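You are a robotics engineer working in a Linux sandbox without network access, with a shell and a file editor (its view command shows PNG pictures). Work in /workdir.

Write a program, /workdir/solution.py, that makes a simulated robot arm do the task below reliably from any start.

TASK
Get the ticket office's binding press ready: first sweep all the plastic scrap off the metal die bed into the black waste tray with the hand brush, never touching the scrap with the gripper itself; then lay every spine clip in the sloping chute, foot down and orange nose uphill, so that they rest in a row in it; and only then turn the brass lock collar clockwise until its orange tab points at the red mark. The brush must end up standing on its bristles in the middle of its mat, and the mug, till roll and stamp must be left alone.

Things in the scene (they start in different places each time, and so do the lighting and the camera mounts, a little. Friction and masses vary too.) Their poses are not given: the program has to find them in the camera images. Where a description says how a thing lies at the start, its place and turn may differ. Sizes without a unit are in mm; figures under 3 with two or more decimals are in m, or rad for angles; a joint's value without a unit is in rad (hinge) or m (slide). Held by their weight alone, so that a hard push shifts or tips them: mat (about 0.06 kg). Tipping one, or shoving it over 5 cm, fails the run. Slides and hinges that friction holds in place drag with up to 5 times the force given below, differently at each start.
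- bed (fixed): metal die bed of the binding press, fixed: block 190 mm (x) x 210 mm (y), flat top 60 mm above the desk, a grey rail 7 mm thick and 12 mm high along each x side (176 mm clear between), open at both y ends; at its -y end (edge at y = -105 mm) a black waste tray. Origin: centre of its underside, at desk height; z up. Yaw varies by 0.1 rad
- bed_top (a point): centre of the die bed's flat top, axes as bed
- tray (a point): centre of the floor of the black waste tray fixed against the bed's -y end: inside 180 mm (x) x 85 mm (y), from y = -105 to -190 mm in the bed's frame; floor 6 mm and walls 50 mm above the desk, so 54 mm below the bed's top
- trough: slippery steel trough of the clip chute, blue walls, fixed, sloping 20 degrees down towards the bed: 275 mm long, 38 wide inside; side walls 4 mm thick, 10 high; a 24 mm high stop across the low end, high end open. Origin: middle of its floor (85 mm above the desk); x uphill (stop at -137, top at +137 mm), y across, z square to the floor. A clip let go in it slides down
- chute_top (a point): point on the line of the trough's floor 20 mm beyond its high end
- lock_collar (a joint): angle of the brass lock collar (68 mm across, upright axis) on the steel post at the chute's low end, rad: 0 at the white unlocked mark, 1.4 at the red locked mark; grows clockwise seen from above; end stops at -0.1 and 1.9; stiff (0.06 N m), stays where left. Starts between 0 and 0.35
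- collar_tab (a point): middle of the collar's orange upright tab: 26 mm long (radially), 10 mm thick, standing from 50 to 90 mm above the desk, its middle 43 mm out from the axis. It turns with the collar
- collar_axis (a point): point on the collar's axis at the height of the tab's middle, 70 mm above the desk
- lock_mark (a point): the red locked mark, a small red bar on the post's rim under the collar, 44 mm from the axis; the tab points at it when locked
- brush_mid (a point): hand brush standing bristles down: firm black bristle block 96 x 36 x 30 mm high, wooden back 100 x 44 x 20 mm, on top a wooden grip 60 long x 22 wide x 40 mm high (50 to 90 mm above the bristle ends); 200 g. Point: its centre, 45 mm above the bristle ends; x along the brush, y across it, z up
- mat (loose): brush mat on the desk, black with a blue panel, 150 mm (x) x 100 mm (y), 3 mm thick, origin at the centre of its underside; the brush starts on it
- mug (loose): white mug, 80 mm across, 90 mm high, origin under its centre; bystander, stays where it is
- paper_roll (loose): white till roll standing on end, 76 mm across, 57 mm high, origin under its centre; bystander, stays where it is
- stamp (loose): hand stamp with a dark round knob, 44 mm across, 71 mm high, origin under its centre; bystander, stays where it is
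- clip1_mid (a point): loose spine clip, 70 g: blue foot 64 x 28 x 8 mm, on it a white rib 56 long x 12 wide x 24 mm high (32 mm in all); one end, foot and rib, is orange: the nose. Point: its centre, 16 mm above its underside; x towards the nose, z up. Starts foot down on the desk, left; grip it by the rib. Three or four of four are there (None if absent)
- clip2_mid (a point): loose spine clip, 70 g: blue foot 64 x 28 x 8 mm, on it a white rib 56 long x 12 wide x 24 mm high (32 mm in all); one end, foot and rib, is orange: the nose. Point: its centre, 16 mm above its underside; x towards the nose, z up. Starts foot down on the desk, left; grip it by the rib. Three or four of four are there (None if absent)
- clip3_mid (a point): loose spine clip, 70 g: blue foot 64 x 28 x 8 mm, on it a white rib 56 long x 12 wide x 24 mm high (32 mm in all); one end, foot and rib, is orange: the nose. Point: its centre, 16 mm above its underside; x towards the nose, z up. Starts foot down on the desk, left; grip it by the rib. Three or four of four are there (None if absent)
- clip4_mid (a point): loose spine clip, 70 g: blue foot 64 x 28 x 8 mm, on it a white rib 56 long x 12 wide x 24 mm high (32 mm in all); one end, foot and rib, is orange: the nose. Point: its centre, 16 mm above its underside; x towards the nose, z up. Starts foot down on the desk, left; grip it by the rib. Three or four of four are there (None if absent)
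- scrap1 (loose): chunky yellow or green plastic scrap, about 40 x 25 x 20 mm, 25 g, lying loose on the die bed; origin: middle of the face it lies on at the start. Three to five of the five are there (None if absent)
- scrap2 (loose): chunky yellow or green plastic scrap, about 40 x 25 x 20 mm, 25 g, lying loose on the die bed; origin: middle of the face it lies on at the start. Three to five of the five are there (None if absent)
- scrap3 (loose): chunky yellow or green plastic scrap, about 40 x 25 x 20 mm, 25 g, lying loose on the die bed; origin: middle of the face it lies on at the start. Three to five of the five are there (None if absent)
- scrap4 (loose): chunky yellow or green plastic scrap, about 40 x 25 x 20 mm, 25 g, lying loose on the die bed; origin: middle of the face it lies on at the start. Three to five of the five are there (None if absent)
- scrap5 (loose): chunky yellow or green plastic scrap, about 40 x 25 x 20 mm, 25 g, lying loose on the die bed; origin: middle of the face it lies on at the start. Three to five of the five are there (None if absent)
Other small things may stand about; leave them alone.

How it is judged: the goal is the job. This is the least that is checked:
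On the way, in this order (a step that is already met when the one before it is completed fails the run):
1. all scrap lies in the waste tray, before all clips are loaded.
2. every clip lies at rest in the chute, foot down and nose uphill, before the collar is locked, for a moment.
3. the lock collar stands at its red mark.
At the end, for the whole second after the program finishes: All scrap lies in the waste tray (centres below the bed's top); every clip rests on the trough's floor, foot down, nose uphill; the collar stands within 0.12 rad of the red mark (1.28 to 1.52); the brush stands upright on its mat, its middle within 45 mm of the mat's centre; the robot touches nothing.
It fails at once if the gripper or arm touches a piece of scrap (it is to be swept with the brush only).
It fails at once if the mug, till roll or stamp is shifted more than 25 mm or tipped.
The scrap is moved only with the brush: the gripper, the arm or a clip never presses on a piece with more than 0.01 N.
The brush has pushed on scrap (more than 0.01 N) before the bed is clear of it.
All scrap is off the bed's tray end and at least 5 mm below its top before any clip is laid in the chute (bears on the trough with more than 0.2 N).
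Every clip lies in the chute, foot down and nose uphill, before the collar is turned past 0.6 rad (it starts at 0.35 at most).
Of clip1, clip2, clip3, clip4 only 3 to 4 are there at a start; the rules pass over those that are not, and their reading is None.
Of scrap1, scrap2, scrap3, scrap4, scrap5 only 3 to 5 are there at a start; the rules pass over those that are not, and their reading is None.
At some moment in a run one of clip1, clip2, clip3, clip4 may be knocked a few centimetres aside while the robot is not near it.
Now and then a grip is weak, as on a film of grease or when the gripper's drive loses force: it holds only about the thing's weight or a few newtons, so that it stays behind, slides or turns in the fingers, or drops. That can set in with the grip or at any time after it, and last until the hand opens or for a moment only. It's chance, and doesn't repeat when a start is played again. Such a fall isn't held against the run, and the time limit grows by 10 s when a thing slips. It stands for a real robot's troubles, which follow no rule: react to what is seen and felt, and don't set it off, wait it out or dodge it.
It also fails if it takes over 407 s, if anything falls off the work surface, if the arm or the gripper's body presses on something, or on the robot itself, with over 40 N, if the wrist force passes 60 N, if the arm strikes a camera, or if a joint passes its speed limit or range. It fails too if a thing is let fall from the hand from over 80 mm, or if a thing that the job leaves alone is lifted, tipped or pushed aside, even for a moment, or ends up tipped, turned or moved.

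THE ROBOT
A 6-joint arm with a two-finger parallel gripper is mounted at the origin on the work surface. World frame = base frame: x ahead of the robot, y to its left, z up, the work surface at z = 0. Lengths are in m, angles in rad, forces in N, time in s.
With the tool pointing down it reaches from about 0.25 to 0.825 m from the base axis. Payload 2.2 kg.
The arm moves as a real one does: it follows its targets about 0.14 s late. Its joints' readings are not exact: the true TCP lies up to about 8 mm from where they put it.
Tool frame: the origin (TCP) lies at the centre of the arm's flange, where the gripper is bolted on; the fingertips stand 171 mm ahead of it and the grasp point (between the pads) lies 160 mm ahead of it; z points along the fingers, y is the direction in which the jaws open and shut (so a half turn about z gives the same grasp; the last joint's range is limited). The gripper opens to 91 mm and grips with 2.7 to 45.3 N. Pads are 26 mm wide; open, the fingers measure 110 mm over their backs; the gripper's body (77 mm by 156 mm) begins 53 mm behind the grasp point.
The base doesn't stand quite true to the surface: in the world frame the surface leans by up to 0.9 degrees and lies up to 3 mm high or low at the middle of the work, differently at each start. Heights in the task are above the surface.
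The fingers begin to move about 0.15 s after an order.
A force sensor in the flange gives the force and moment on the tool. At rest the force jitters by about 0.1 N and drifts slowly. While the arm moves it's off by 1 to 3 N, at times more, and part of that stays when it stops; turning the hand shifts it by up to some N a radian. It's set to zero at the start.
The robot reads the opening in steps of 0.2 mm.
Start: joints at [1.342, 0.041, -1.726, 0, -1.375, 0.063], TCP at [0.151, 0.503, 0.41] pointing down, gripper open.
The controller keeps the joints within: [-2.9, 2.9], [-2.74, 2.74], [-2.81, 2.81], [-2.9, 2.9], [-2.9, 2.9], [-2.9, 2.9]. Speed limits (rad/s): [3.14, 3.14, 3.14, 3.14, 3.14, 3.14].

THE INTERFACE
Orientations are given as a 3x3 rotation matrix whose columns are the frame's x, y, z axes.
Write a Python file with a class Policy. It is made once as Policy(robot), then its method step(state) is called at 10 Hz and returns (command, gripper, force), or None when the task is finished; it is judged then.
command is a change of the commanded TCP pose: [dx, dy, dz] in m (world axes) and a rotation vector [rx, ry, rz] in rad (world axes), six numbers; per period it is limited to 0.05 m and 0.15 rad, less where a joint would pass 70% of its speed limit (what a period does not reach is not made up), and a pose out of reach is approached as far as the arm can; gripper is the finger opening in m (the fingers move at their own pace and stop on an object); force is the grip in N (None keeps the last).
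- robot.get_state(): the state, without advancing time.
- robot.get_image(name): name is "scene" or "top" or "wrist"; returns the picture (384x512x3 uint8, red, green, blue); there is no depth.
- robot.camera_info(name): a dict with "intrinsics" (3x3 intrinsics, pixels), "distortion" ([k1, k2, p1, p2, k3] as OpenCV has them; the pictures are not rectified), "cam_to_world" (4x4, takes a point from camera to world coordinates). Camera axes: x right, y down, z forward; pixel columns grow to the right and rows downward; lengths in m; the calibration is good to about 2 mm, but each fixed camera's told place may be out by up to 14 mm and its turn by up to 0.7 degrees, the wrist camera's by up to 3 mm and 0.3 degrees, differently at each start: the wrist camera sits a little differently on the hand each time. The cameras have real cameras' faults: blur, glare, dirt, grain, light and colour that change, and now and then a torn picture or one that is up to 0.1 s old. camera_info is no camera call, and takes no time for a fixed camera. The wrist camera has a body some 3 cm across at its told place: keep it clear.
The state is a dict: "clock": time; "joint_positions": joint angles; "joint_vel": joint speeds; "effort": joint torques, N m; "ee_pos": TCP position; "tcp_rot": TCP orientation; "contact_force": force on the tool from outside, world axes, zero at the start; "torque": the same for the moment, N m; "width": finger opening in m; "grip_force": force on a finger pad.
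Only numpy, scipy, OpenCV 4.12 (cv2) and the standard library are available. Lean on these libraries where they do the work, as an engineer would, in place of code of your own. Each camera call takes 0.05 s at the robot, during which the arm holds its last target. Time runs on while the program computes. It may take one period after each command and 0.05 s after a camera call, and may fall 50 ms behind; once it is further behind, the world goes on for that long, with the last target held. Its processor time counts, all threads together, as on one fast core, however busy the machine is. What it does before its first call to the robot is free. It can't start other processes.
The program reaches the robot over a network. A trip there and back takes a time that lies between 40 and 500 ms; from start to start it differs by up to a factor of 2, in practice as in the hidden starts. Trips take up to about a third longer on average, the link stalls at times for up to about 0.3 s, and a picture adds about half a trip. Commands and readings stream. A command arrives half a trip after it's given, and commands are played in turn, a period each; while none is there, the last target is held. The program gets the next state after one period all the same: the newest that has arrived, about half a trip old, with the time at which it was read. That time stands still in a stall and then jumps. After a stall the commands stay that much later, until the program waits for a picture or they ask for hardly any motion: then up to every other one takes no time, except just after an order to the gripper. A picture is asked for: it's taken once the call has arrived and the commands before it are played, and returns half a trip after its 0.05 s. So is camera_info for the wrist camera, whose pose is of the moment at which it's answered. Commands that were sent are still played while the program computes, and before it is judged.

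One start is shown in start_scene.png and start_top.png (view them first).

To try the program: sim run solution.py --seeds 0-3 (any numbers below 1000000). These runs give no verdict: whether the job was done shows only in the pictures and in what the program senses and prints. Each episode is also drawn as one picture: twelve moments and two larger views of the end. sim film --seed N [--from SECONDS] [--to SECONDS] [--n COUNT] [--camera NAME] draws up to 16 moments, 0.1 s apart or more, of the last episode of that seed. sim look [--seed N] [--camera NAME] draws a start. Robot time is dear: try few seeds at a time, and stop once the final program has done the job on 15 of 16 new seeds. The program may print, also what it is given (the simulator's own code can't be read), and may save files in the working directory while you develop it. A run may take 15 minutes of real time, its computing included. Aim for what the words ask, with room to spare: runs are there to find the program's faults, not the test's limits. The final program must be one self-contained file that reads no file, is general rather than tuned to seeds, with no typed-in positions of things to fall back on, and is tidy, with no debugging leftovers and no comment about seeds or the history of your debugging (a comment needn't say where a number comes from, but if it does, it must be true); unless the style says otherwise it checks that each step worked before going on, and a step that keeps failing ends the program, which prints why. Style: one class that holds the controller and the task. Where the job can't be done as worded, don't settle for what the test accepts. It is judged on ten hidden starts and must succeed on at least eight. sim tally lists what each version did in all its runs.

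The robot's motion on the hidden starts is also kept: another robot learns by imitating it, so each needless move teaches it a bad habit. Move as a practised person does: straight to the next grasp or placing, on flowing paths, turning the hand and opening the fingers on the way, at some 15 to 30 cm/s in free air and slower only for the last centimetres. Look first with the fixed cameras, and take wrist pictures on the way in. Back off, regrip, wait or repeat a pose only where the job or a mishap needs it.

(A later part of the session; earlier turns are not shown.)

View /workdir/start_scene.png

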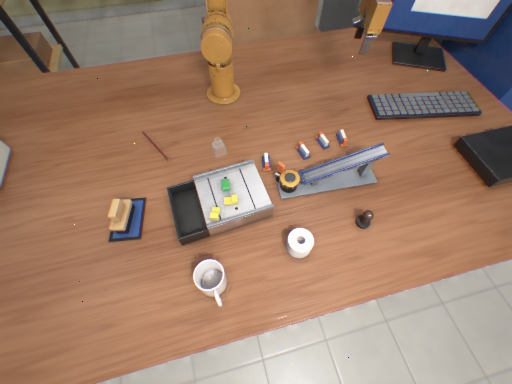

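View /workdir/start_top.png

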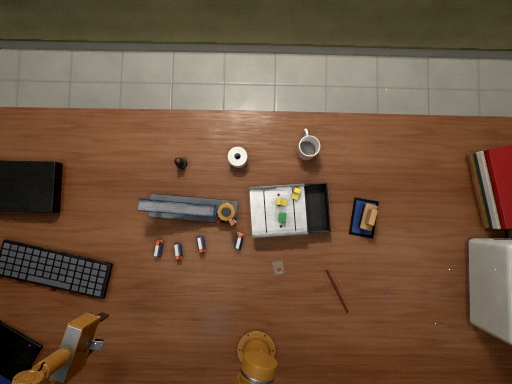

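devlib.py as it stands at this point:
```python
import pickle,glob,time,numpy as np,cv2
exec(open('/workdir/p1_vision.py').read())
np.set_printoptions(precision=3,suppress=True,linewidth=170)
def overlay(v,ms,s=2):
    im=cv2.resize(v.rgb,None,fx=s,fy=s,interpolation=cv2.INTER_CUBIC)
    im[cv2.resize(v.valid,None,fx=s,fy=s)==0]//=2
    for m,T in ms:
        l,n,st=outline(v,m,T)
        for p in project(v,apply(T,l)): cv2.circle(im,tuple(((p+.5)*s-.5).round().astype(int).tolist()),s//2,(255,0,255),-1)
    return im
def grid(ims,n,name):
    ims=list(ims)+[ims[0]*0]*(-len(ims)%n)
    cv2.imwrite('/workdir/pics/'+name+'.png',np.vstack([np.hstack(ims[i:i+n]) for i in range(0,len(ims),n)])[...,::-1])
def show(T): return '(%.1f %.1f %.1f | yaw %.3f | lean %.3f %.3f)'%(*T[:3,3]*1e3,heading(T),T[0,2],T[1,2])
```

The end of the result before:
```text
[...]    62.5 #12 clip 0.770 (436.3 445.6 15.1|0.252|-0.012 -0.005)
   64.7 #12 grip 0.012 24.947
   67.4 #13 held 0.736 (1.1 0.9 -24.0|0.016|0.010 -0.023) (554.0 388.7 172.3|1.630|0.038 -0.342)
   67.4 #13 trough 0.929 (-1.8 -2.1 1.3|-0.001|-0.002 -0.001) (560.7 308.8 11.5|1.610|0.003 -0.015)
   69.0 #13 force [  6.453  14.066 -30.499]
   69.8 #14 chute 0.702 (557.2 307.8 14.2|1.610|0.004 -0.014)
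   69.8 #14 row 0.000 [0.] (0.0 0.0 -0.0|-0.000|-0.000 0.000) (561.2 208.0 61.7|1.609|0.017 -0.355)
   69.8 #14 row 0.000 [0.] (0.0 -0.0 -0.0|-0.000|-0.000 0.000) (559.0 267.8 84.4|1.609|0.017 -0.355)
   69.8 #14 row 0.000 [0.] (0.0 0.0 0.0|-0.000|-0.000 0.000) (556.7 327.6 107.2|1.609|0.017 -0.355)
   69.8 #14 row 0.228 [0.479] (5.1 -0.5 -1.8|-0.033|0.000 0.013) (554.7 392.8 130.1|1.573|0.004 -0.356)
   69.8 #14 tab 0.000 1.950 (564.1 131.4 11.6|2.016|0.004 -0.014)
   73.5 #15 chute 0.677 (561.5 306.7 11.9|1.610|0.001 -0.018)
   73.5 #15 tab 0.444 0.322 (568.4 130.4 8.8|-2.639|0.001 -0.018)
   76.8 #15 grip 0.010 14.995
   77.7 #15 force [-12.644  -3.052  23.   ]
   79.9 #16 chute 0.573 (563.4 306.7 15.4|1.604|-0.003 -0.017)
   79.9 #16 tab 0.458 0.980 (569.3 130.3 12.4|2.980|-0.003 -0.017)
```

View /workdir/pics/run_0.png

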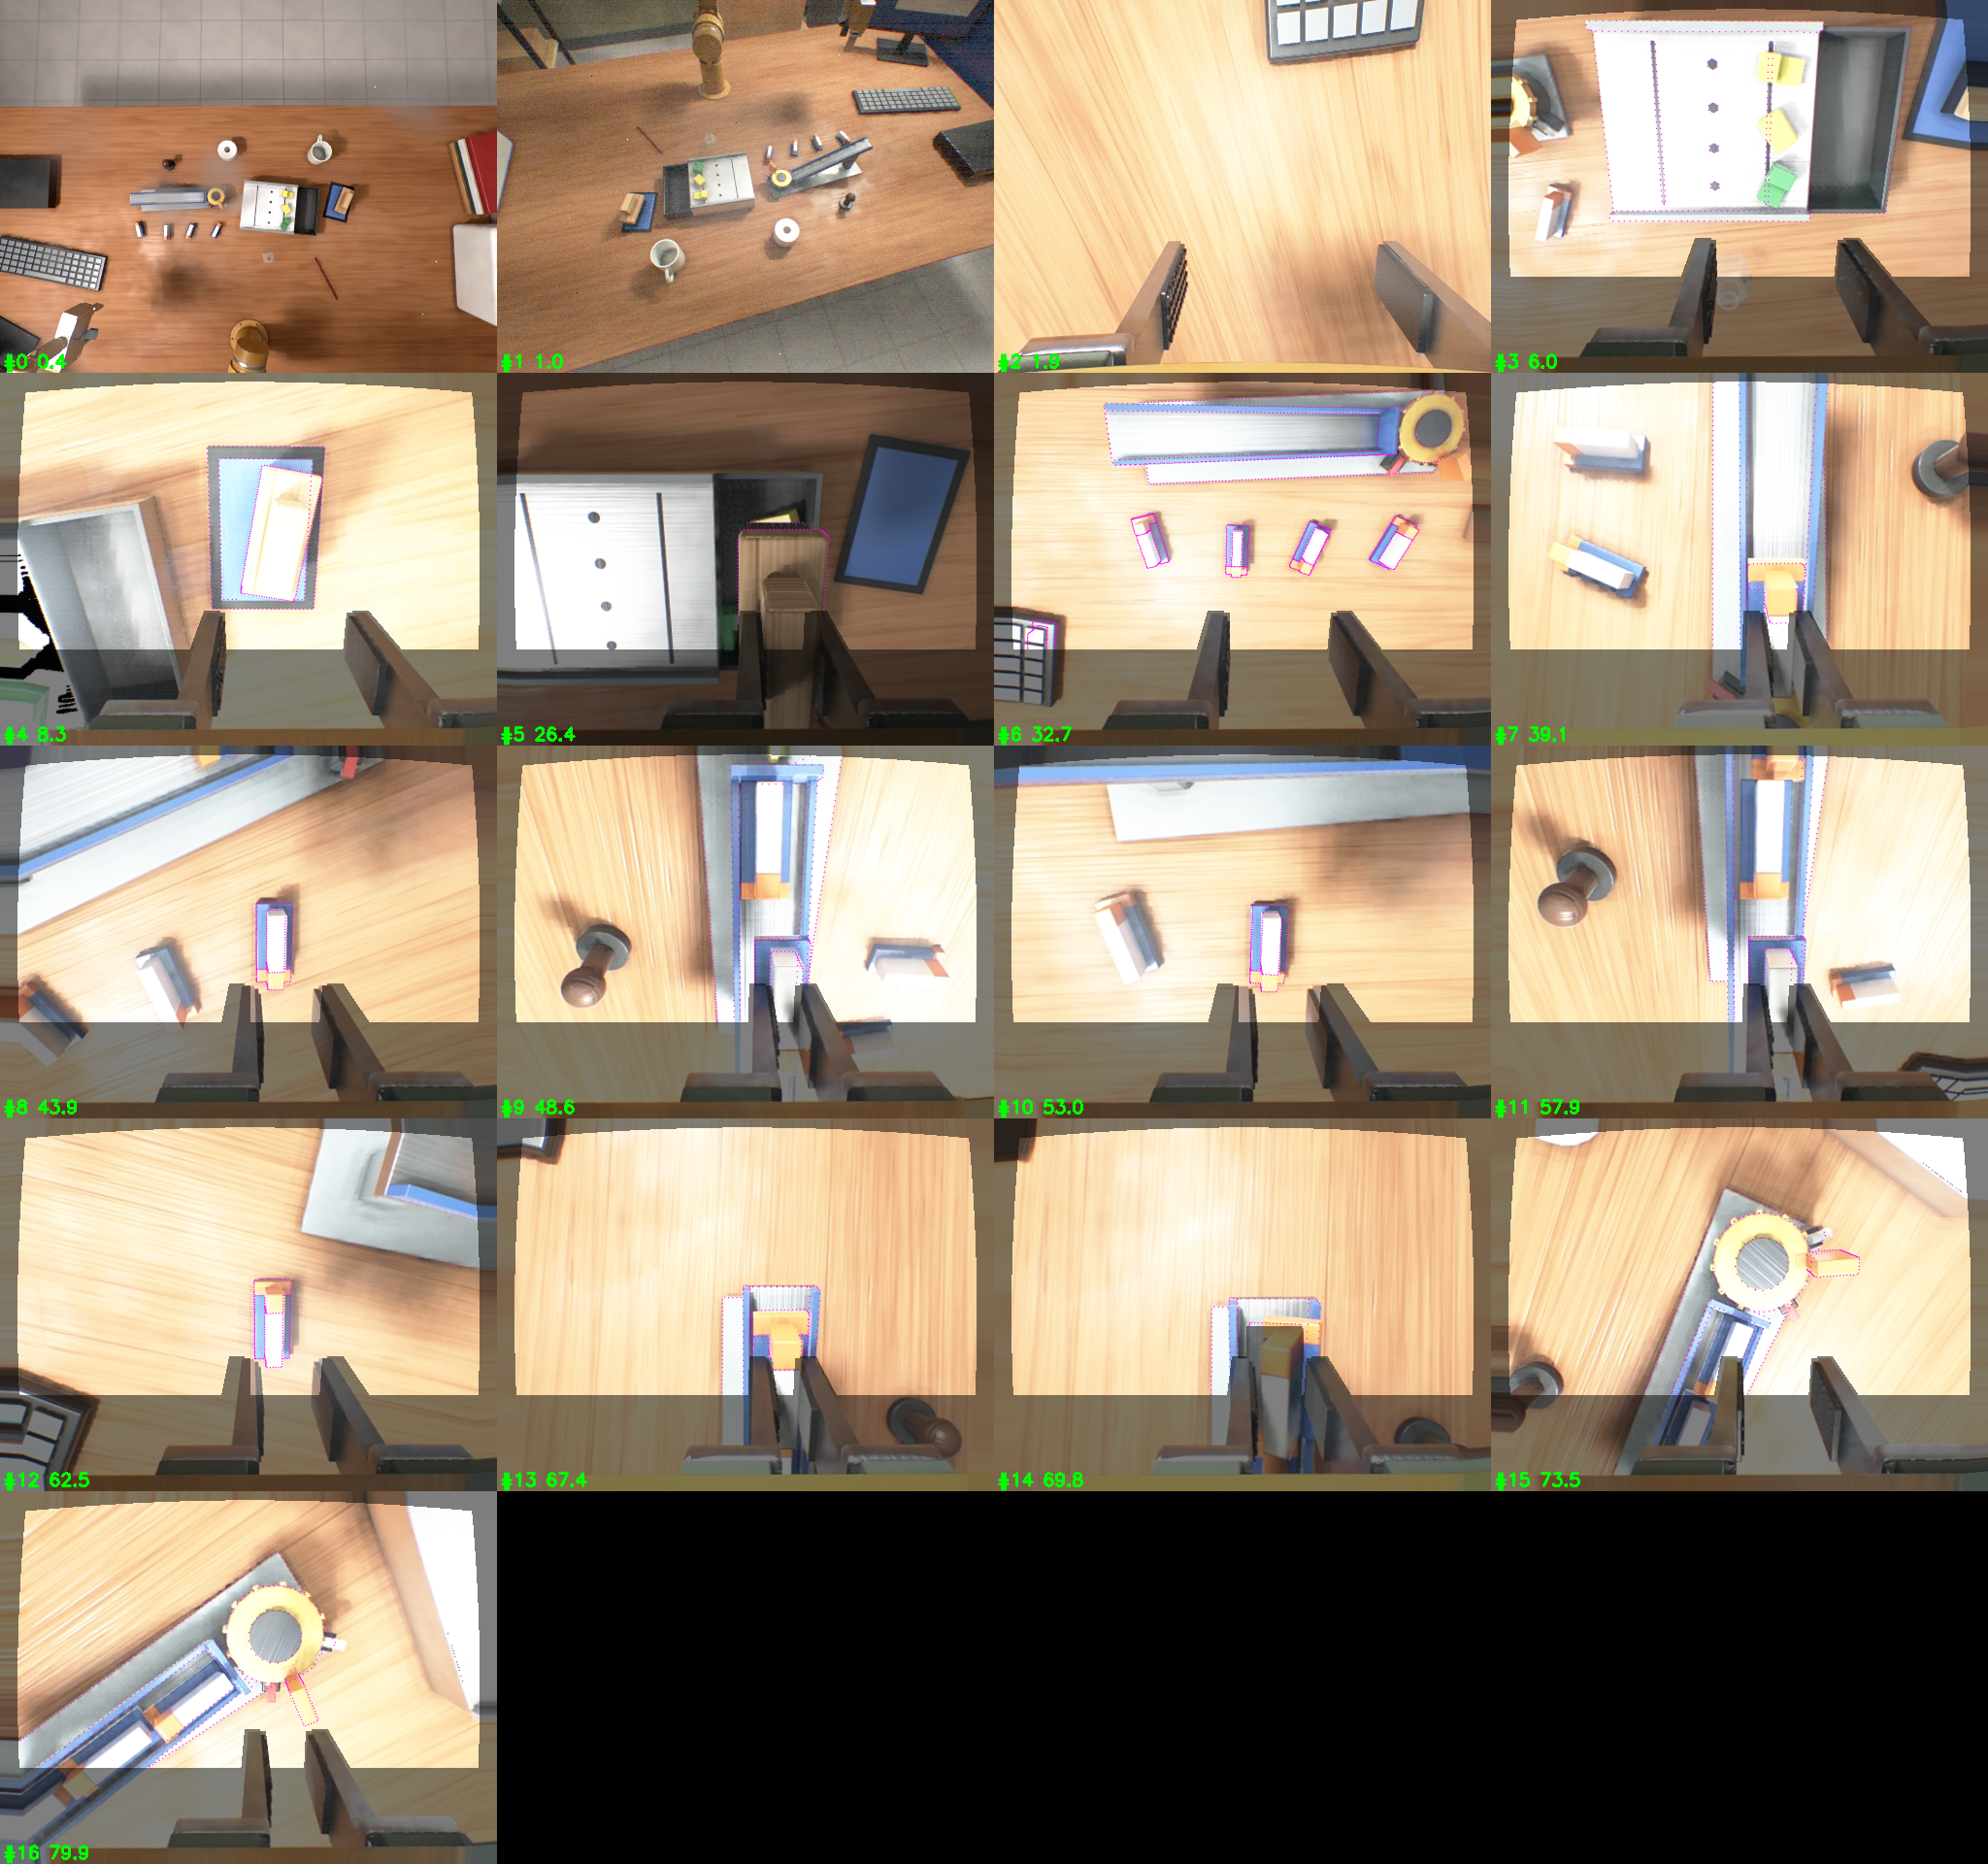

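```bash
cd /workdir; cat > lg.py <<'E'
from devlib import *
import sys
r=pickle.load(open(f'data/run_{sys.argv[1]}.pkl','rb'))
for st,h,o,f in r['log']:
    if float(sys.argv[2])<=st['clock']<=float(sys.argv[3]):
        g=st['ee_pos']+st['tcp_rot'][:,2]*.16
        print('%.2f'%st['clock'],'cmd',np.round(h[:3]*1e3,1),'%.2f'%h[3],'is',np.round(g*1e3,1),'%.2f'%np.arctan2(st['tcp_rot'][1,0],st['tcp_rot'][0,0]),'F',st['contact_force'].round(1),'M',st['torque'].round(2),'w %.1f/%.0f g %.1f'%(st['width']*1e3,o*1e3,st['grip_force']))
E
python3 lg.py 0 63.5 70; echo; python3 lg.py 0 73.4 80; sim film --seed 0 --from 67.5 --to 70.5 --n 8 --camera wrist
```

View /workdir/pics/film_20_0.png

```text
63.59 cmd [436.  445.5  41.1] 0.25 is [436.5 446.7  71.2] 0.25 F [ 6.9 -4.9 -0.3] M [-0.16 -0.22 -0.06] w 44.0/44 g 0.0
63.68 cmd [436.  445.5  41.1] 0.25 is [436.1 446.3  57.7] 0.25 F [ 6.4 -5.3 -0.7] M [-0.19 -0.22 -0.06] w 44.0/0 g 0.0
63.79 cmd [436.  445.5  41.1] 0.25 is [435.8 445.9  48.5] 0.25 F [ 6.4 -4.6 -0.6] M [-0.17 -0.21 -0.06] w 44.0/0 g 0.0
63.90 cmd [436.  445.5  41.1] 0.25 is [436.  446.2  44.3] 0.25 F [ 6.3 -4.4 -0.4] M [-0.17 -0.22 -0.05] w 44.0/0 g 0.0
63.97 cmd [436.  445.5  41.1] 0.25 is [436.  446.2  42.8] 0.25 F [ 5.9 -4.5  0.4] M [-0.17 -0.21 -0.06] w 44.0/0 g 0.0
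64.09 cmd [436.  445.5  41.1] 0.25 is [436.  446.2  41.6] 0.25 F [ 5.9 -5.   0.3] M [-0.18 -0.21 -0.06] w 44.0/0 g 0.0
64.17 cmd [436.  445.5  41.1] 0.25 is [436.  446.2  41.4] 0.25 F [ 5.7 -4.8  0.5] M [-0.18 -0.2  -0.06] w 44.0/0 g 0.0
64.29 cmd [436.  445.5  41.1] 0.25 is [436.  446.1  41.3] 0.25 F [ 5.6 -5.   0.6] M [-0.18 -0.21 -0.06] w 40.2/0 g 0.0
64.40 cmd [436.  445.5  41.1] 0.25 is [435.9 446.1  41.2] 0.25 F [ 5.7 -4.9  0.7] M [-0.19 -0.2  -0.05] w 29.2/0 g 0.0
64.49 cmd [436.  445.5  41.1] 0.25 is [435.9 446.1  41.1] 0.25 F [ 5.7 -5.   0.8] M [-0.17 -0.2  -0.06] w 19.2/0 g 0.0
64.60 cmd [436.  445.5  41.1] 0.25 is [435.9 446.1  41.1] 0.25 F [ 5.4 -4.7  1.7] M [-0.11 -0.14 -0.06] w 11.8/0 g 24.9
64.69 cmd [436.  445.5  43.4] 0.25 is [435.9 446.1  41.1] 0.25 F [ 6.  -5.   1.7] M [-0.16 -0.21 -0.06] w 11.8/0 g 24.9
64.80 cmd [436.  445.5  50.4] 0.27 is [435.9 446.1  41.1] 0.25 F [ 5.9 -5.1  1.7] M [-0.16 -0.21 -0.05] w 11.8/0 g 24.9
64.90 cmd [435.9 445.4  64.4] 0.30 is [435.9 446.1  41.1] 0.25 F [ 6.  -5.   1.7] M [-0.16 -0.21 -0.05] w 11.8/0 g 24.9
64.97 cmd [435.9 445.4  85.3] 0.37 is [435.9 446.1  41.1] 0.25 F [ 5.9 -4.8  1.7] M [-0.17 -0.21 -0.06] w 11.8/0 g 24.9
65.09 cmd [436.4 445.1 110. ] 0.45 is [435.9 446.1  41.1] 0.25 F [ 6.  -4.9  1.4] M [-0.16 -0.21 -0.06] w 11.8/0 g 24.9
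65.17 cmd [438.4 444.1 134.2] 0.56 is [435.9 446.1  41.1] 0.25 F [ 6.  -5.1  1.7] M [-0.17 -0.21 -0.06] w 11.8/0 g 24.9
65.28 cmd [442.8 441.7 154. ] 0.67 is [435.9 446.1  41.1] 0.26 F [ 6.1 -4.6  0.3] M [-0.11 -0.23 -0.06] w 11.8/0 g 24.9
65.38 cmd [449.9 437.7 168.6] 0.78 is [435.3 445.3  45.5] 0.28 F [ 5.8 -4.1 -1.4] M [-0.17 -0.2  -0.05] w 11.8/0 g 24.9
65.49 cmd [459.2 432.5 179. ] 0.89 is [433.7 445.5  59.4] 0.32 F [ 6.2 -4.1 -0.5] M [-0.14 -0.19 -0.06] w 11.8/0 g 24.9
65.57 cmd [470.3 426.4 186.4] 1.00 is [432.7 445.   72.7] 0.36 F [ 5.9 -4.3  0.3] M [-0.14 -0.2  -0.06] w 11.8/0 g 24.9
65.57 cmd [482.7 419.4 191.9] 1.11 is [432.7 445.   72.7] 0.36 F [ 5.9 -4.3  0.3] M [-0.14 -0.2  -0.06] w 11.8/0 g 24.9
65.80 cmd [496.7 411.6 195.5] 1.22 is [434.3 442.3 124.4] 0.57 F [ 6.  -2.3  1.8] M [-0.13 -0.14 -0.04] w 11.8/0 g 24.9
65.88 cmd [512.4 402.9 197. ] 1.33 is [437.5 441.  139.9] 0.65 F [ 4.8 -1.5  1. ] M [-0.13 -0.13 -0.03] w 11.8/0 g 24.9
65.98 cmd [527.9 394.2 196.9] 1.43 is [443.7 438.  156.4] 0.74 F [ 3.9 -0.5  0.2] M [-0.13 -0.13 -0.04] w 11.8/0 g 24.9
66.10 cmd [541.2 386.8 196.1] 1.52 is [450.5 433.9 166. ] 0.84 F [ 3.3 -0.1  0.1] M [-0.1  -0.08 -0.04] w 11.8/0 g 24.9
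66.19 cmd [550.2 381.8 195.4] 1.57 is [459.1 429.3 173.4] 0.94 F [ 1.5 -1.1  0.7] M [-0.12 -0.07 -0.02] w 11.8/0 g 24.9
66.29 cmd [554.7 379.3 195.1] 1.60 is [470.6 423.  180.1] 1.04 F [ 0.3 -0.9  0.6] M [-0.15 -0.03 -0.01] w 11.8/0 g 24.9
66.38 cmd [556.2 378.4 195. ] 1.61 is [482.4 416.5 185.6] 1.14 F [-0.1  0.6  0. ] M [-0.16 -0.   -0.  ] w 11.8/0 g 24.9
66.49 cmd [556.2 378.4 195. ] 1.61 is [498.4 408.2 191.7] 1.26 F [-0.3  1.4  0.6] M [-0.16  0.02  0.  ] w 11.8/0 g 24.9
66.60 cmd [556.2 378.4 195. ] 1.61 is [515.1 399.  193.2] 1.38 F [-0.2  0.5  1.5] M [-0.18  0.03  0.01] w 11.8/0 g 24.9
66.70 cmd [555.5 379.5 193.3] 1.61 is [529.6 391.  192.7] 1.47 F [-0.7 -1.2  3.4] M [-0.21  0.02  0.01] w 11.8/0 g 24.9
67.43 cmd [555.8 380.3 190.2] 1.61 is [555.6 379.1 194.5] 1.61 F [-3.  -0.   2.5] M [-0.23  0.11  0.04] w 11.8/0 g 24.9
67.54 cmd [556.4 381.8 184.9] 1.61 is [555.9 379.  194.6] 1.61 F [-3.3  0.1  2.3] M [-0.24  0.11  0.03] w 11.8/0 g 24.9
67.65 cmd [557.1 383.8 177.9] 1.61 is [556.1 378.9 194.7] 1.61 F [-2.8 -0.   2.3] M [-0.22  0.1   0.05] w 11.8/0 g 24.9
67.77 cmd [557.6 386.  171. ] 1.61 is [556.1 378.9 194.8] 1.61 F [-2.9 -0.1  2.4] M [-0.25  0.11  0.04] w 11.8/0 g 24.9
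67.84 cmd [557.9 387.8 165.3] 1.61 is [556.1 378.9 194.6] 1.61 F [-2.7  0.1  2.6] M [-0.24  0.1   0.04] w 11.8/0 g 24.9
67.96 cmd [557.9 389.2 161.6] 1.61 is [556.  379.1 193.2] 1.61 F [-3.  -0.7  3. ] M [-0.23  0.11  0.04] w 11.8/0 g 24.9
68.07 cmd [557.9 390.  159.5] 1.61 is [556.9 379.8 190.1] 1.61 F [-3.1  0.4  2.7] M [-0.22  0.11  0.04] w 11.8/0 g 24.9
68.17 cmd [557.8 390.4 158.4] 1.61 is [559.3 381.2 185.5] 1.61 F [-2.6  0.1  2.4] M [-0.23  0.09  0.03] w 11.8/0 g 24.9
68.27 cmd [557.8 390.5 158.1] 1.61 is [561.4 383.2 179.9] 1.61 F [-3.6 -0.9  2.3] M [-0.26  0.1   0.04] w 11.8/0 g 24.9
68.33 cmd [557.8 390.5 158.1] 1.61 is [562.  384.8 176.4] 1.61 F [-3.1 -0.6  2.5] M [-0.22  0.08  0.03] w 11.8/0 g 24.9
68.44 cmd [557.8 390.5 158.1] 1.61 is [560.8 387.1 168.3] 1.61 F [-3.  -1.2  4.7] M [-0.2   0.14  0.05] w 11.8/26 g 24.9
68.56 cmd [557.8 390.5 158.1] 1.61 is [561.7 387.7 168. ] 1.61 F [ -6.8 -11.2  26. ] M [-0.58  0.69  0.25] w 11.8/26 g 25.1
68.67 cmd [557.8 390.5 158.1] 1.61 is [562.6 388.  168. ] 1.61 F [ -8.3 -12.3  31.7] M [-0.4   0.9   0.35] w 11.8/26 g 25.1
68.76 cmd [557.8 390.5 158.1] 1.61 is [562.6 388.  168. ] 1.61 F [ -9.8 -13.2  33.2] M [-0.48  1.14  0.42] w 11.8/26 g 25.1
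68.86 cmd [557.9 389.7 160.2] 1.61 is [563.1 388.1 168. ] 1.61 F [ -9.3 -13.4  33.4] M [-0.55  1.    0.37] w 11.8/26 g 25.2
68.92 cmd [557.9 387.3 165.9] 1.61 is [563.1 388.1 168. ] 1.61 F [ -9.3 -13.6  33.6] M [-0.57  1.03  0.39] w 11.8/26 g 25.2
69.05 cmd [557.9 387.3 165.9] 1.61 is [562.2 389.6 164.2] 1.61 F [-2.8  0.7  2.9] M [-0.19  0.11  0.05] w 16.4/26 g 0.1
69.12 cmd [556.7 388.9 164.3] 1.60 is [560.3 390.  160.4] 1.61 F [-3.2 -0.   3. ] M [-0.21  0.11  0.04] w 23.2/34 g 0.1
69.86 cmd [556.6 386.6 164.2] 1.57 is [557.2 388.7 165. ] 1.61 F [-2.2 -0.   2.8] M [-0.19  0.09  0.03] w 26.0/34 g 0.0
69.93 cmd [556.3 382.1 164. ] 1.51 is [557.5 388.1 165.3] 1.61 F [-2.4  0.4  3.1] M [-0.18  0.09  0.03] w 26.0/34 g 0.0

73.61 cmd [545.4 167.2 156.6] -1.09 is [545.7 168.6 157.6] -1.13 F [  2.3 -14.7  -0. ] M [-0.53 -0.09 -0.14] w 34.0/34 g 0.0
73.72 cmd [544.8 165.1 154.9] -1.04 is [545.6 168.6 157.6] -1.13 F [  2.4 -14.6   0.1] M [-0.54 -0.1  -0.14] w 34.0/34 g 0.0
73.78 cmd [543.9 162.  152.2] -0.95 is [545.6 168.6 157.6] -1.13 F [  2.5 -14.5   0.2] M [-0.53 -0.09 -0.14] w 34.0/34 g 0.0
73.92 cmd [542.8 158.1 149.1] -0.85 is [545.6 168.6 157.5] -1.13 F [  2.4 -14.5  -0. ] M [-0.52 -0.09 -0.14] w 34.0/34 g 0.0
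73.99 cmd [541.6 153.9 145.6] -0.74 is [545.5 168.5 157.4] -1.13 F [  2.4 -14.4   0.2] M [-0.52 -0.11 -0.14] w 34.0/34 g 0.0
74.12 cmd [540.4 149.7 142.1] -0.63 is [544.9 167.7 156.6] -1.11 F [  3.5 -13.7   0.5] M [-0.52 -0.12 -0.14] w 34.0/34 g 0.0
74.22 cmd [539.2 145.5 138.6] -0.52 is [543.7 166.  155.3] -1.07 F [  2.5 -14.2  -0.4] M [-0.51 -0.1  -0.14] w 34.0/34 g 0.0
74.30 cmd [538.1 141.3 135.1] -0.41 is [542.5 163.8 153.8] -1.02 F [  3.8 -13.6  -0.4] M [-0.51 -0.14 -0.13] w 34.0/34 g 0.0
74.38 cmd [536.9 137.1 131.7] -0.30 is [541.9 161.6 152. ] -0.96 F [  3.  -14.5  -0.2] M [-0.49 -0.14 -0.13] w 34.0/34 g 0.0
74.38 cmd [535.7 132.9 128.2] -0.19 is [541.9 161.6 152. ] -0.96 F [  3.  -14.5  -0.2] M [-0.49 -0.14 -0.13] w 34.0/34 g 0.0
74.58 cmd [534.5 128.7 124.7] -0.08 is [540.  154.7 146.3] -0.78 F [  4.7 -12.1   1.4] M [-0.46 -0.2  -0.12] w 34.0/34 g 0.0
74.69 cmd [533.3 124.5 121.2] 0.03 is [538.6 149.7 142.3] -0.65 F [  6.3 -10.5   0.7] M [-0.42 -0.2  -0.11] w 34.0/34 g 0.0
74.80 cmd [532.1 120.2 117.8] 0.14 is [537.4 145.7 138.9] -0.55 F [  4.7 -10.4  -0.7] M [-0.39 -0.2  -0.1 ] w 34.0/34 g 0.0
74.92 cmd [530.9 116.1 114.2] 0.25 is [536.5 141.8 135.8] -0.44 F [  5.7 -10.2   0. ] M [-0.37 -0.21 -0.1 ] w 34.0/34 g 0.0
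75.02 cmd [529.9 112.4 110.3] 0.35 is [535.4 137.7 132.5] -0.34 F [ 6.  -9.8 -0.6] M [-0.34 -0.24 -0.09] w 34.0/34 g 0.0
75.12 cmd [529.1 109.6 105.9] 0.42 is [534.2 133.5 129. ] -0.23 F [ 6.3 -7.   0. ] M [-0.31 -0.24 -0.09] w 34.0/34 g 0.0
75.21 cmd [528.5 107.8 101.1] 0.47 is [533.1 129.6 125.8] -0.13 F [ 6.1 -7.9 -0.2] M [-0.29 -0.24 -0.08] w 34.0/34 g 0.0
75.31 cmd [528.3 106.9  96.8] 0.50 is [531.9 125.4 122.3] -0.02 F [ 6.1 -6.7 -0.2] M [-0.25 -0.24 -0.06] w 34.0/34 g 0.0
75.42 cmd [528.2 106.7  93.6] 0.50 is [530.7 120.8 118.6] 0.10 F [ 6.9 -5.7  0.8] M [-0.22 -0.23 -0.07] w 34.0/34 g 0.0
75.51 cmd [528.2 106.8  92. ] 0.50 is [529.6 117.  115.4] 0.20 F [ 6.6 -4.8 -0. ] M [-0.2  -0.22 -0.07] w 34.0/34 g 0.0
75.60 cmd [528.2 106.8  91.4] 0.50 is [528.7 113.4 112. ] 0.29 F [ 5.4 -3.6  0.6] M [-0.17 -0.21 -0.05] w 34.0/34 g 0.0
75.68 cmd [528.2 106.8  91.4] 0.50 is [528.  110.6 108.9] 0.37 F [ 5.5 -4.3 -0.2] M [-0.17 -0.2  -0.04] w 34.0/34 g 0.0
75.81 cmd [528.2 106.8  91.4] 0.50 is [527.5 107.6 105. ] 0.44 F [ 5.2 -3.7  0.7] M [-0.15 -0.19 -0.04] w 34.0/0 g 0.0
75.91 cmd [528.2 106.8  91.4] 0.50 is [527.6 106.4 102. ] 0.48 F [ 4.5 -2.7  0.6] M [-0.11 -0.16 -0.05] w 34.0/0 g 0.0
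76.02 cmd [528.2 106.8  91.4] 0.50 is [527.9 106.   97.6] 0.50 F [ 5.1 -3.1  0.1] M [-0.12 -0.18 -0.03] w 34.0/0 g 0.0
76.11 cmd [528.2 106.8  91.4] 0.50 is [527.9 105.9  94.4] 0.50 F [ 5.1 -2.7  0.5] M [-0.12 -0.18 -0.03] w 34.0/0 g 0.0
76.21 cmd [528.2 106.8  91.4] 0.50 is [528.  105.9  92.4] 0.50 F [ 5.1 -3.2  0.1] M [-0.13 -0.19 -0.04] w 34.0/0 g 0.0
76.31 cmd [528.2 106.8  91.4] 0.50 is [528.1 106.   91.7] 0.50 F [ 4.9 -2.8  0. ] M [-0.12 -0.18 -0.04] w 34.0/0 g 0.0
76.42 cmd [528.2 106.8  91.4] 0.50 is [528.2 106.1  91.4] 0.50 F [ 4.7 -2.5  0.4] M [-0.11 -0.18 -0.04] w 32.2/0 g 0.0
76.52 cmd [528.2 106.8  91.4] 0.50 is [528.2 106.4  91.3] 0.50 F [ 4.7 -2.8  0. ] M [-0.12 -0.18 -0.03] w 22.8/0 g 0.0
76.60 cmd [528.2 106.8  91.4] 0.50 is [528.2 106.5  91.2] 0.50 F [ 4.6 -2.9  0.1] M [-0.11 -0.18 -0.03] w 13.8/0 g 0.0
76.70 cmd [528.2 106.8  91.4] 0.50 is [528.3 106.   91.2] 0.50 F [ 4.9 -4.1  0.4] M [-0.49 -0.32 -0.04] w 10.0/0 g 15.0
76.81 cmd [528.  107.1  91.4] 0.49 is [528.3 106.   91.2] 0.50 F [ 4.9 -4.1  0.4] M [-0.49 -0.3  -0.03] w 10.0/0 g 15.0
76.91 cmd [527.5 108.3  91.4] 0.47 is [528.3 106.   91.2] 0.50 F [ 4.9 -4.1  0.2] M [-0.48 -0.3  -0.03] w 10.0/0 g 15.0
77.01 cmd [526.6 110.6  91.5] 0.41 is [528.3 106.   91.2] 0.50 F [ 5.1 -3.9  0.3] M [-0.5  -0.3  -0.03] w 10.0/0 g 15.0
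77.12 cmd [525.4 114.1  91.5] 0.33 is [528.3 106.   91.2] 0.50 F [ 5.  -4.1  0.3] M [-0.49 -0.29 -0.04] w 10.0/0 g 15.0
77.18 cmd [524.3 118.4  91.6] 0.23 is [528.3 106.   91.2] 0.50 F [ 5.1 -4.   0.3] M [-0.48 -0.3  -0.04] w 10.0/0 g 15.0
77.30 cmd [523.4 123.2  91.7] 0.13 is [528.3 106.   91.2] 0.50 F [ 5.4 -5.1  0.7] M [-0.72 -0.36 -0.03] w 10.0/0 g 15.0
77.42 cmd [523.1 128.1  91.8] 0.02 is [528.3 106.1  91.2] 0.50 F [ 4.4 -4.3  1.7] M [-0.44 -0.21  0.16] w 10.0/0 g 15.0
77.52 cmd [523.2 133.   91.9] -0.09 is [527.9 106.7  91.1] 0.47 F [ 1.4 -2.4  8.1] M [-0.02  0.39  0.33] w 10.2/0 g 15.1
77.61 cmd [523.9 137.9  92. ] -0.20 is [527.3 108.1  91. ] 0.43 F [-4.2 -4.5 15.1] M [-0.39  1.28  0.35] w 10.2/0 g 15.2
77.72 cmd [523.9 137.9  92. ] -0.20 is [526.1 110.9  90.9] 0.35 F [-7.7 -7.1 23.4] M [-0.75  2.04  0.33] w 10.4/20 g 15.3
77.82 cmd [523.9 137.9  92. ] -0.20 is [524.7 114.8  90.9] 0.26 F [-8.5 -7.9 23.2] M [-0.65  2.31  0.32] w 10.6/20 g 15.3
77.91 cmd [523.9 137.9  92. ] -0.20 is [523.6 119.1  91. ] 0.17 F [-8.3 -8.7 23.4] M [-0.51  2.37  0.3 ] w 10.4/20 g 15.2
78.02 cmd [523.9 137.9  92. ] -0.20 is [522.6 124.5  91. ] 0.05 F [-2.5 -7.4 21.2] M [-0.19  1.14  0.25] w 10.4/20 g 15.1
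78.10 cmd [524.1 138.2  93.4] -0.21 is [522.3 128.5  91.1] -0.04 F [ 4.7 -5.6 16.6] M [ 0.01 -0.18  0.25] w 10.4/20 g 15.1
78.21 cmd [524.4 139.1  97.8] -0.23 is [522.5 133.4  91.1] -0.14 F [ 7.6 -6.2 13.2] M [ 0.01 -0.6   0.23] w 10.4/20 g 15.1
78.31 cmd [525.2 141.  106.6] -0.28 is [522.1 135.1  90.4] -0.19 F [ 5.3 -9.  -1.5] M [-0.36 -0.16 -0.1 ] w 11.8/20 g 0.0
78.41 cmd [526.3 143.7 119.8] -0.35 is [521.8 135.3  89.1] -0.20 F [ 6.9 -7.8  1.1] M [-0.29 -0.27 -0.09] w 18.6/20 g 0.0
78.52 cmd [527.6 146.8 134.4] -0.43 is [521.5 135.8  88.6] -0.20 F [ 6.1 -8.4  0.3] M [-0.31 -0.25 -0.09] w 19.8/20 g 0.0
78.61 cmd [528.8 149.6 147.6] -0.50 is [521.3 136.3  88.6] -0.20 F [ 6.2 -8.6  0.1] M [-0.32 -0.23 -0.1 ] w 20.0/20 g 0.0
78.71 cmd [529.5 151.5 156.4] -0.54 is [522.4 137.4  89.8] -0.21 F [ 6.3 -8.1  0.1] M [-0.3  -0.24 -0.09] w 20.0/20 g 0.0
78.81 cmd [529.9 152.4 160.8] -0.57 is [522.7 138.4  92.4] -0.23 F [ 6.9 -8.7 -0.4] M [-0.34 -0.24 -0.09] w 20.0/20 g 0.0
78.88 cmd [530.  152.7 162.2] -0.58 is [522.9 139.3  96.1] -0.25 F [  6.6 -11.4  -3. ] M [-0.9  -0.24 -0.04] w 20.0/20 g 1.7
78.88 cmd [530.  152.7 162.2] -0.58 is [522.9 139.3  96.1] -0.25 F [  6.6 -11.4  -3. ] M [-0.9  -0.24 -0.04] w 20.0/20 g 1.7
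78.88 cmd [530.  152.7 162.2] -0.58 is [522.9 139.3  96.1] -0.25 F [  6.6 -11.4  -3. ] M [-0.9  -0.24 -0.04] w 20.0/20 g 1.7
79.21 cmd [529.6 152.6 161.4] -0.58 is [527.5 148.5 136.8] -0.46 F [ 5.3 -8.9  0.5] M [-0.36 -0.23 -0.1 ] w 20.0/20 g 0.0
picture: /workdir/pics/part_0_0.png
```

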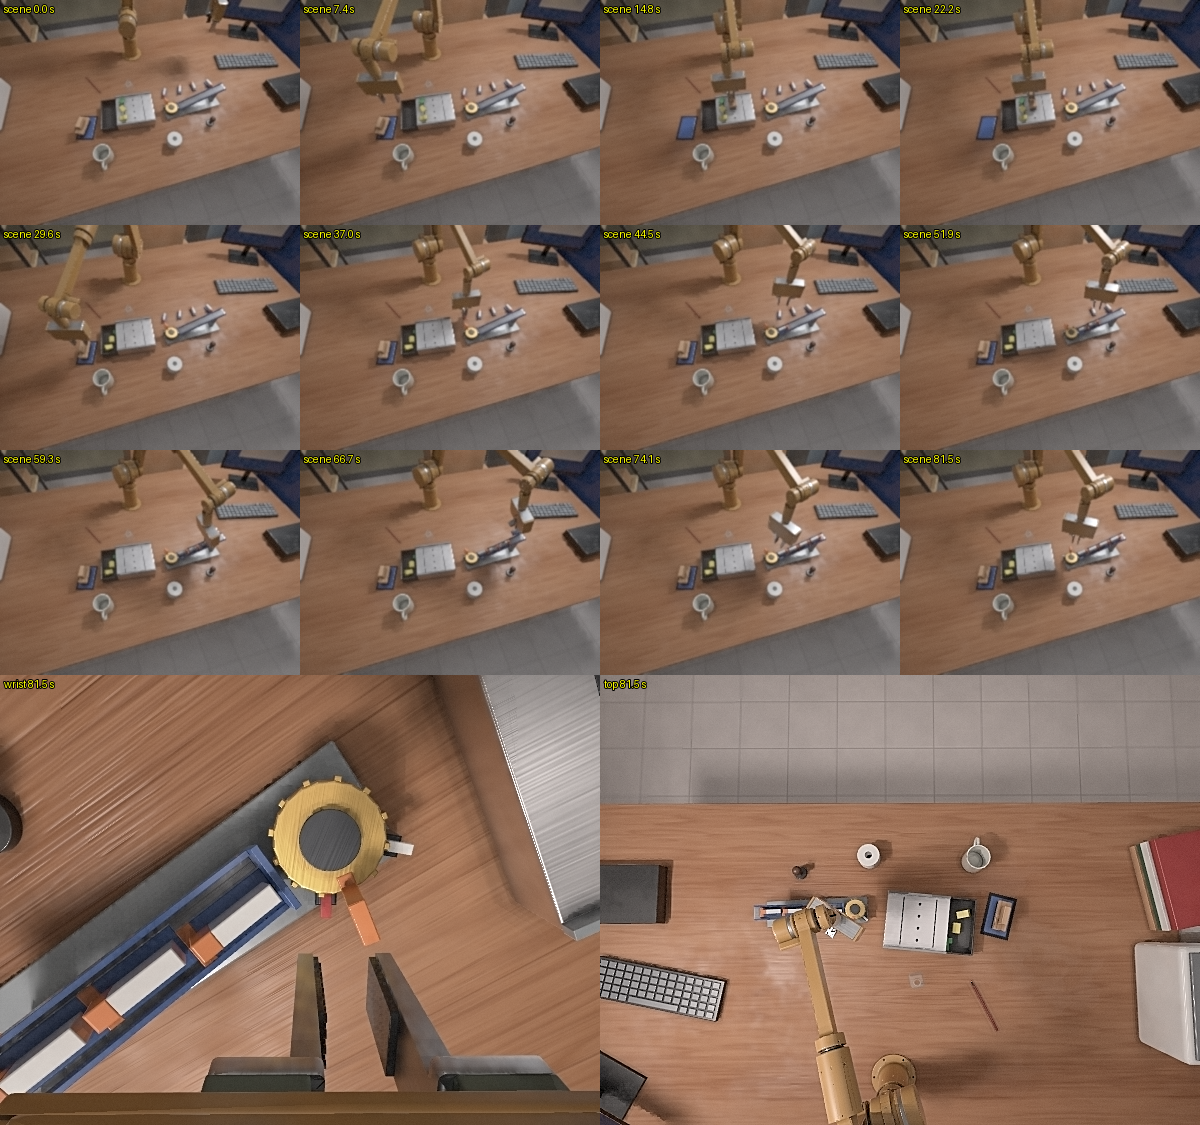

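```bash
cd /workdir; cat > kin.py <<'E'
from devlib import *
from scipy.optimize import least_squares
def Rz(a): return frame(yaw=a)
def Ry(a): return frame(tilt=(0,a))
def fk(q,L,sg=(-1,1,-1)):
    return shift(z=L[0])@Rz(q[0])@shift(x=L[4])@Ry(sg[0]*q[1])@shift(z=L[1])@Ry(sg[1]*q[2])@shift(x=L[5],y=L[6],z=L[2])@Rz(q[3])@Ry(sg[2]*q[4])@shift(z=L[3])@Rz(q[5])
if __name__=='__main__':
    r=pickle.load(open('data/run_0.pkl','rb')); S=[l[0] for l in r['log'][::10]]
    import itertools
    for sg in itertools.product((1,-1),repeat=3):
        f=least_squares(lambda L:np.concatenate([fk(s['joint_positions'],L,sg)[:3,3]-s['ee_pos'] for s in S]),[.3,.4,.4,.1,0,0,0])
        print(sg,f.x.round(4),np.abs(f.fun).max(),(fk(S[5]['joint_positions'],f.x,sg)[:3,:3].T@S[5]['tcp_rot']).round(2).ravel())
E
python3 kin.py
```

```text
(1, 1, 1) [ 0.144 -0.067  0.01  -0.118  0.53   0.124 -0.031] 0.18424518187625155 [-0.8   0.06 -0.59  0.06 -0.98 -0.18 -0.59 -0.18  0.79]
(1, 1, -1) [-0.13   0.45  -0.086  0.258  0.484 -0.239 -0.042] 0.127829650785037 [ 0.83  0.56  0.07  0.56 -0.83  0.02  0.07  0.02 -1.  ]
(1, -1, 1) [ 0.042  0.415  0.601 -0.107 -0.067 -0.168 -0.03 ] 0.01537004417360055 [ 0.68  0.51  0.53  0.51 -0.84  0.16  0.53  0.16 -0.83]
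(1, -1, -1) [ 0.244  0.389  0.515  0.125  0.003  0.002 -0.032] 0.012019206892775497 [-1.  0. -0. -0. -1. -0. -0. -0.  1.]
(-1, 1, 1) [ 0.335 -0.37   0.383 -0.152  0.959  0.346 -0.034] 0.08218581099862751 [-1.  0.  0.  0. -1.  0.  0.  0.  1.]
(-1, 1, -1) [ 0.571 -0.401  0.287  0.118  0.882  0.161 -0.031] 0.08770763194529227 [ 0.67  0.51 -0.53  0.51 -0.84 -0.16 -0.53 -0.16 -0.83]
(-1, -1, 1) [ 0.422  0.134 -0.04   0.058  0.594  0.319 -0.018] 0.16892938691651793 [ 0.83  0.56 -0.08  0.56 -0.83 -0.02 -0.08 -0.02 -1.  ]
(-1, -1, -1) [ 0.388  0.197 -0.046  0.08   0.605  0.226 -0.028] 0.18294176983631555 [-0.8   0.06  0.59  0.06 -0.98  0.18  0.59  0.18  0.78]
```

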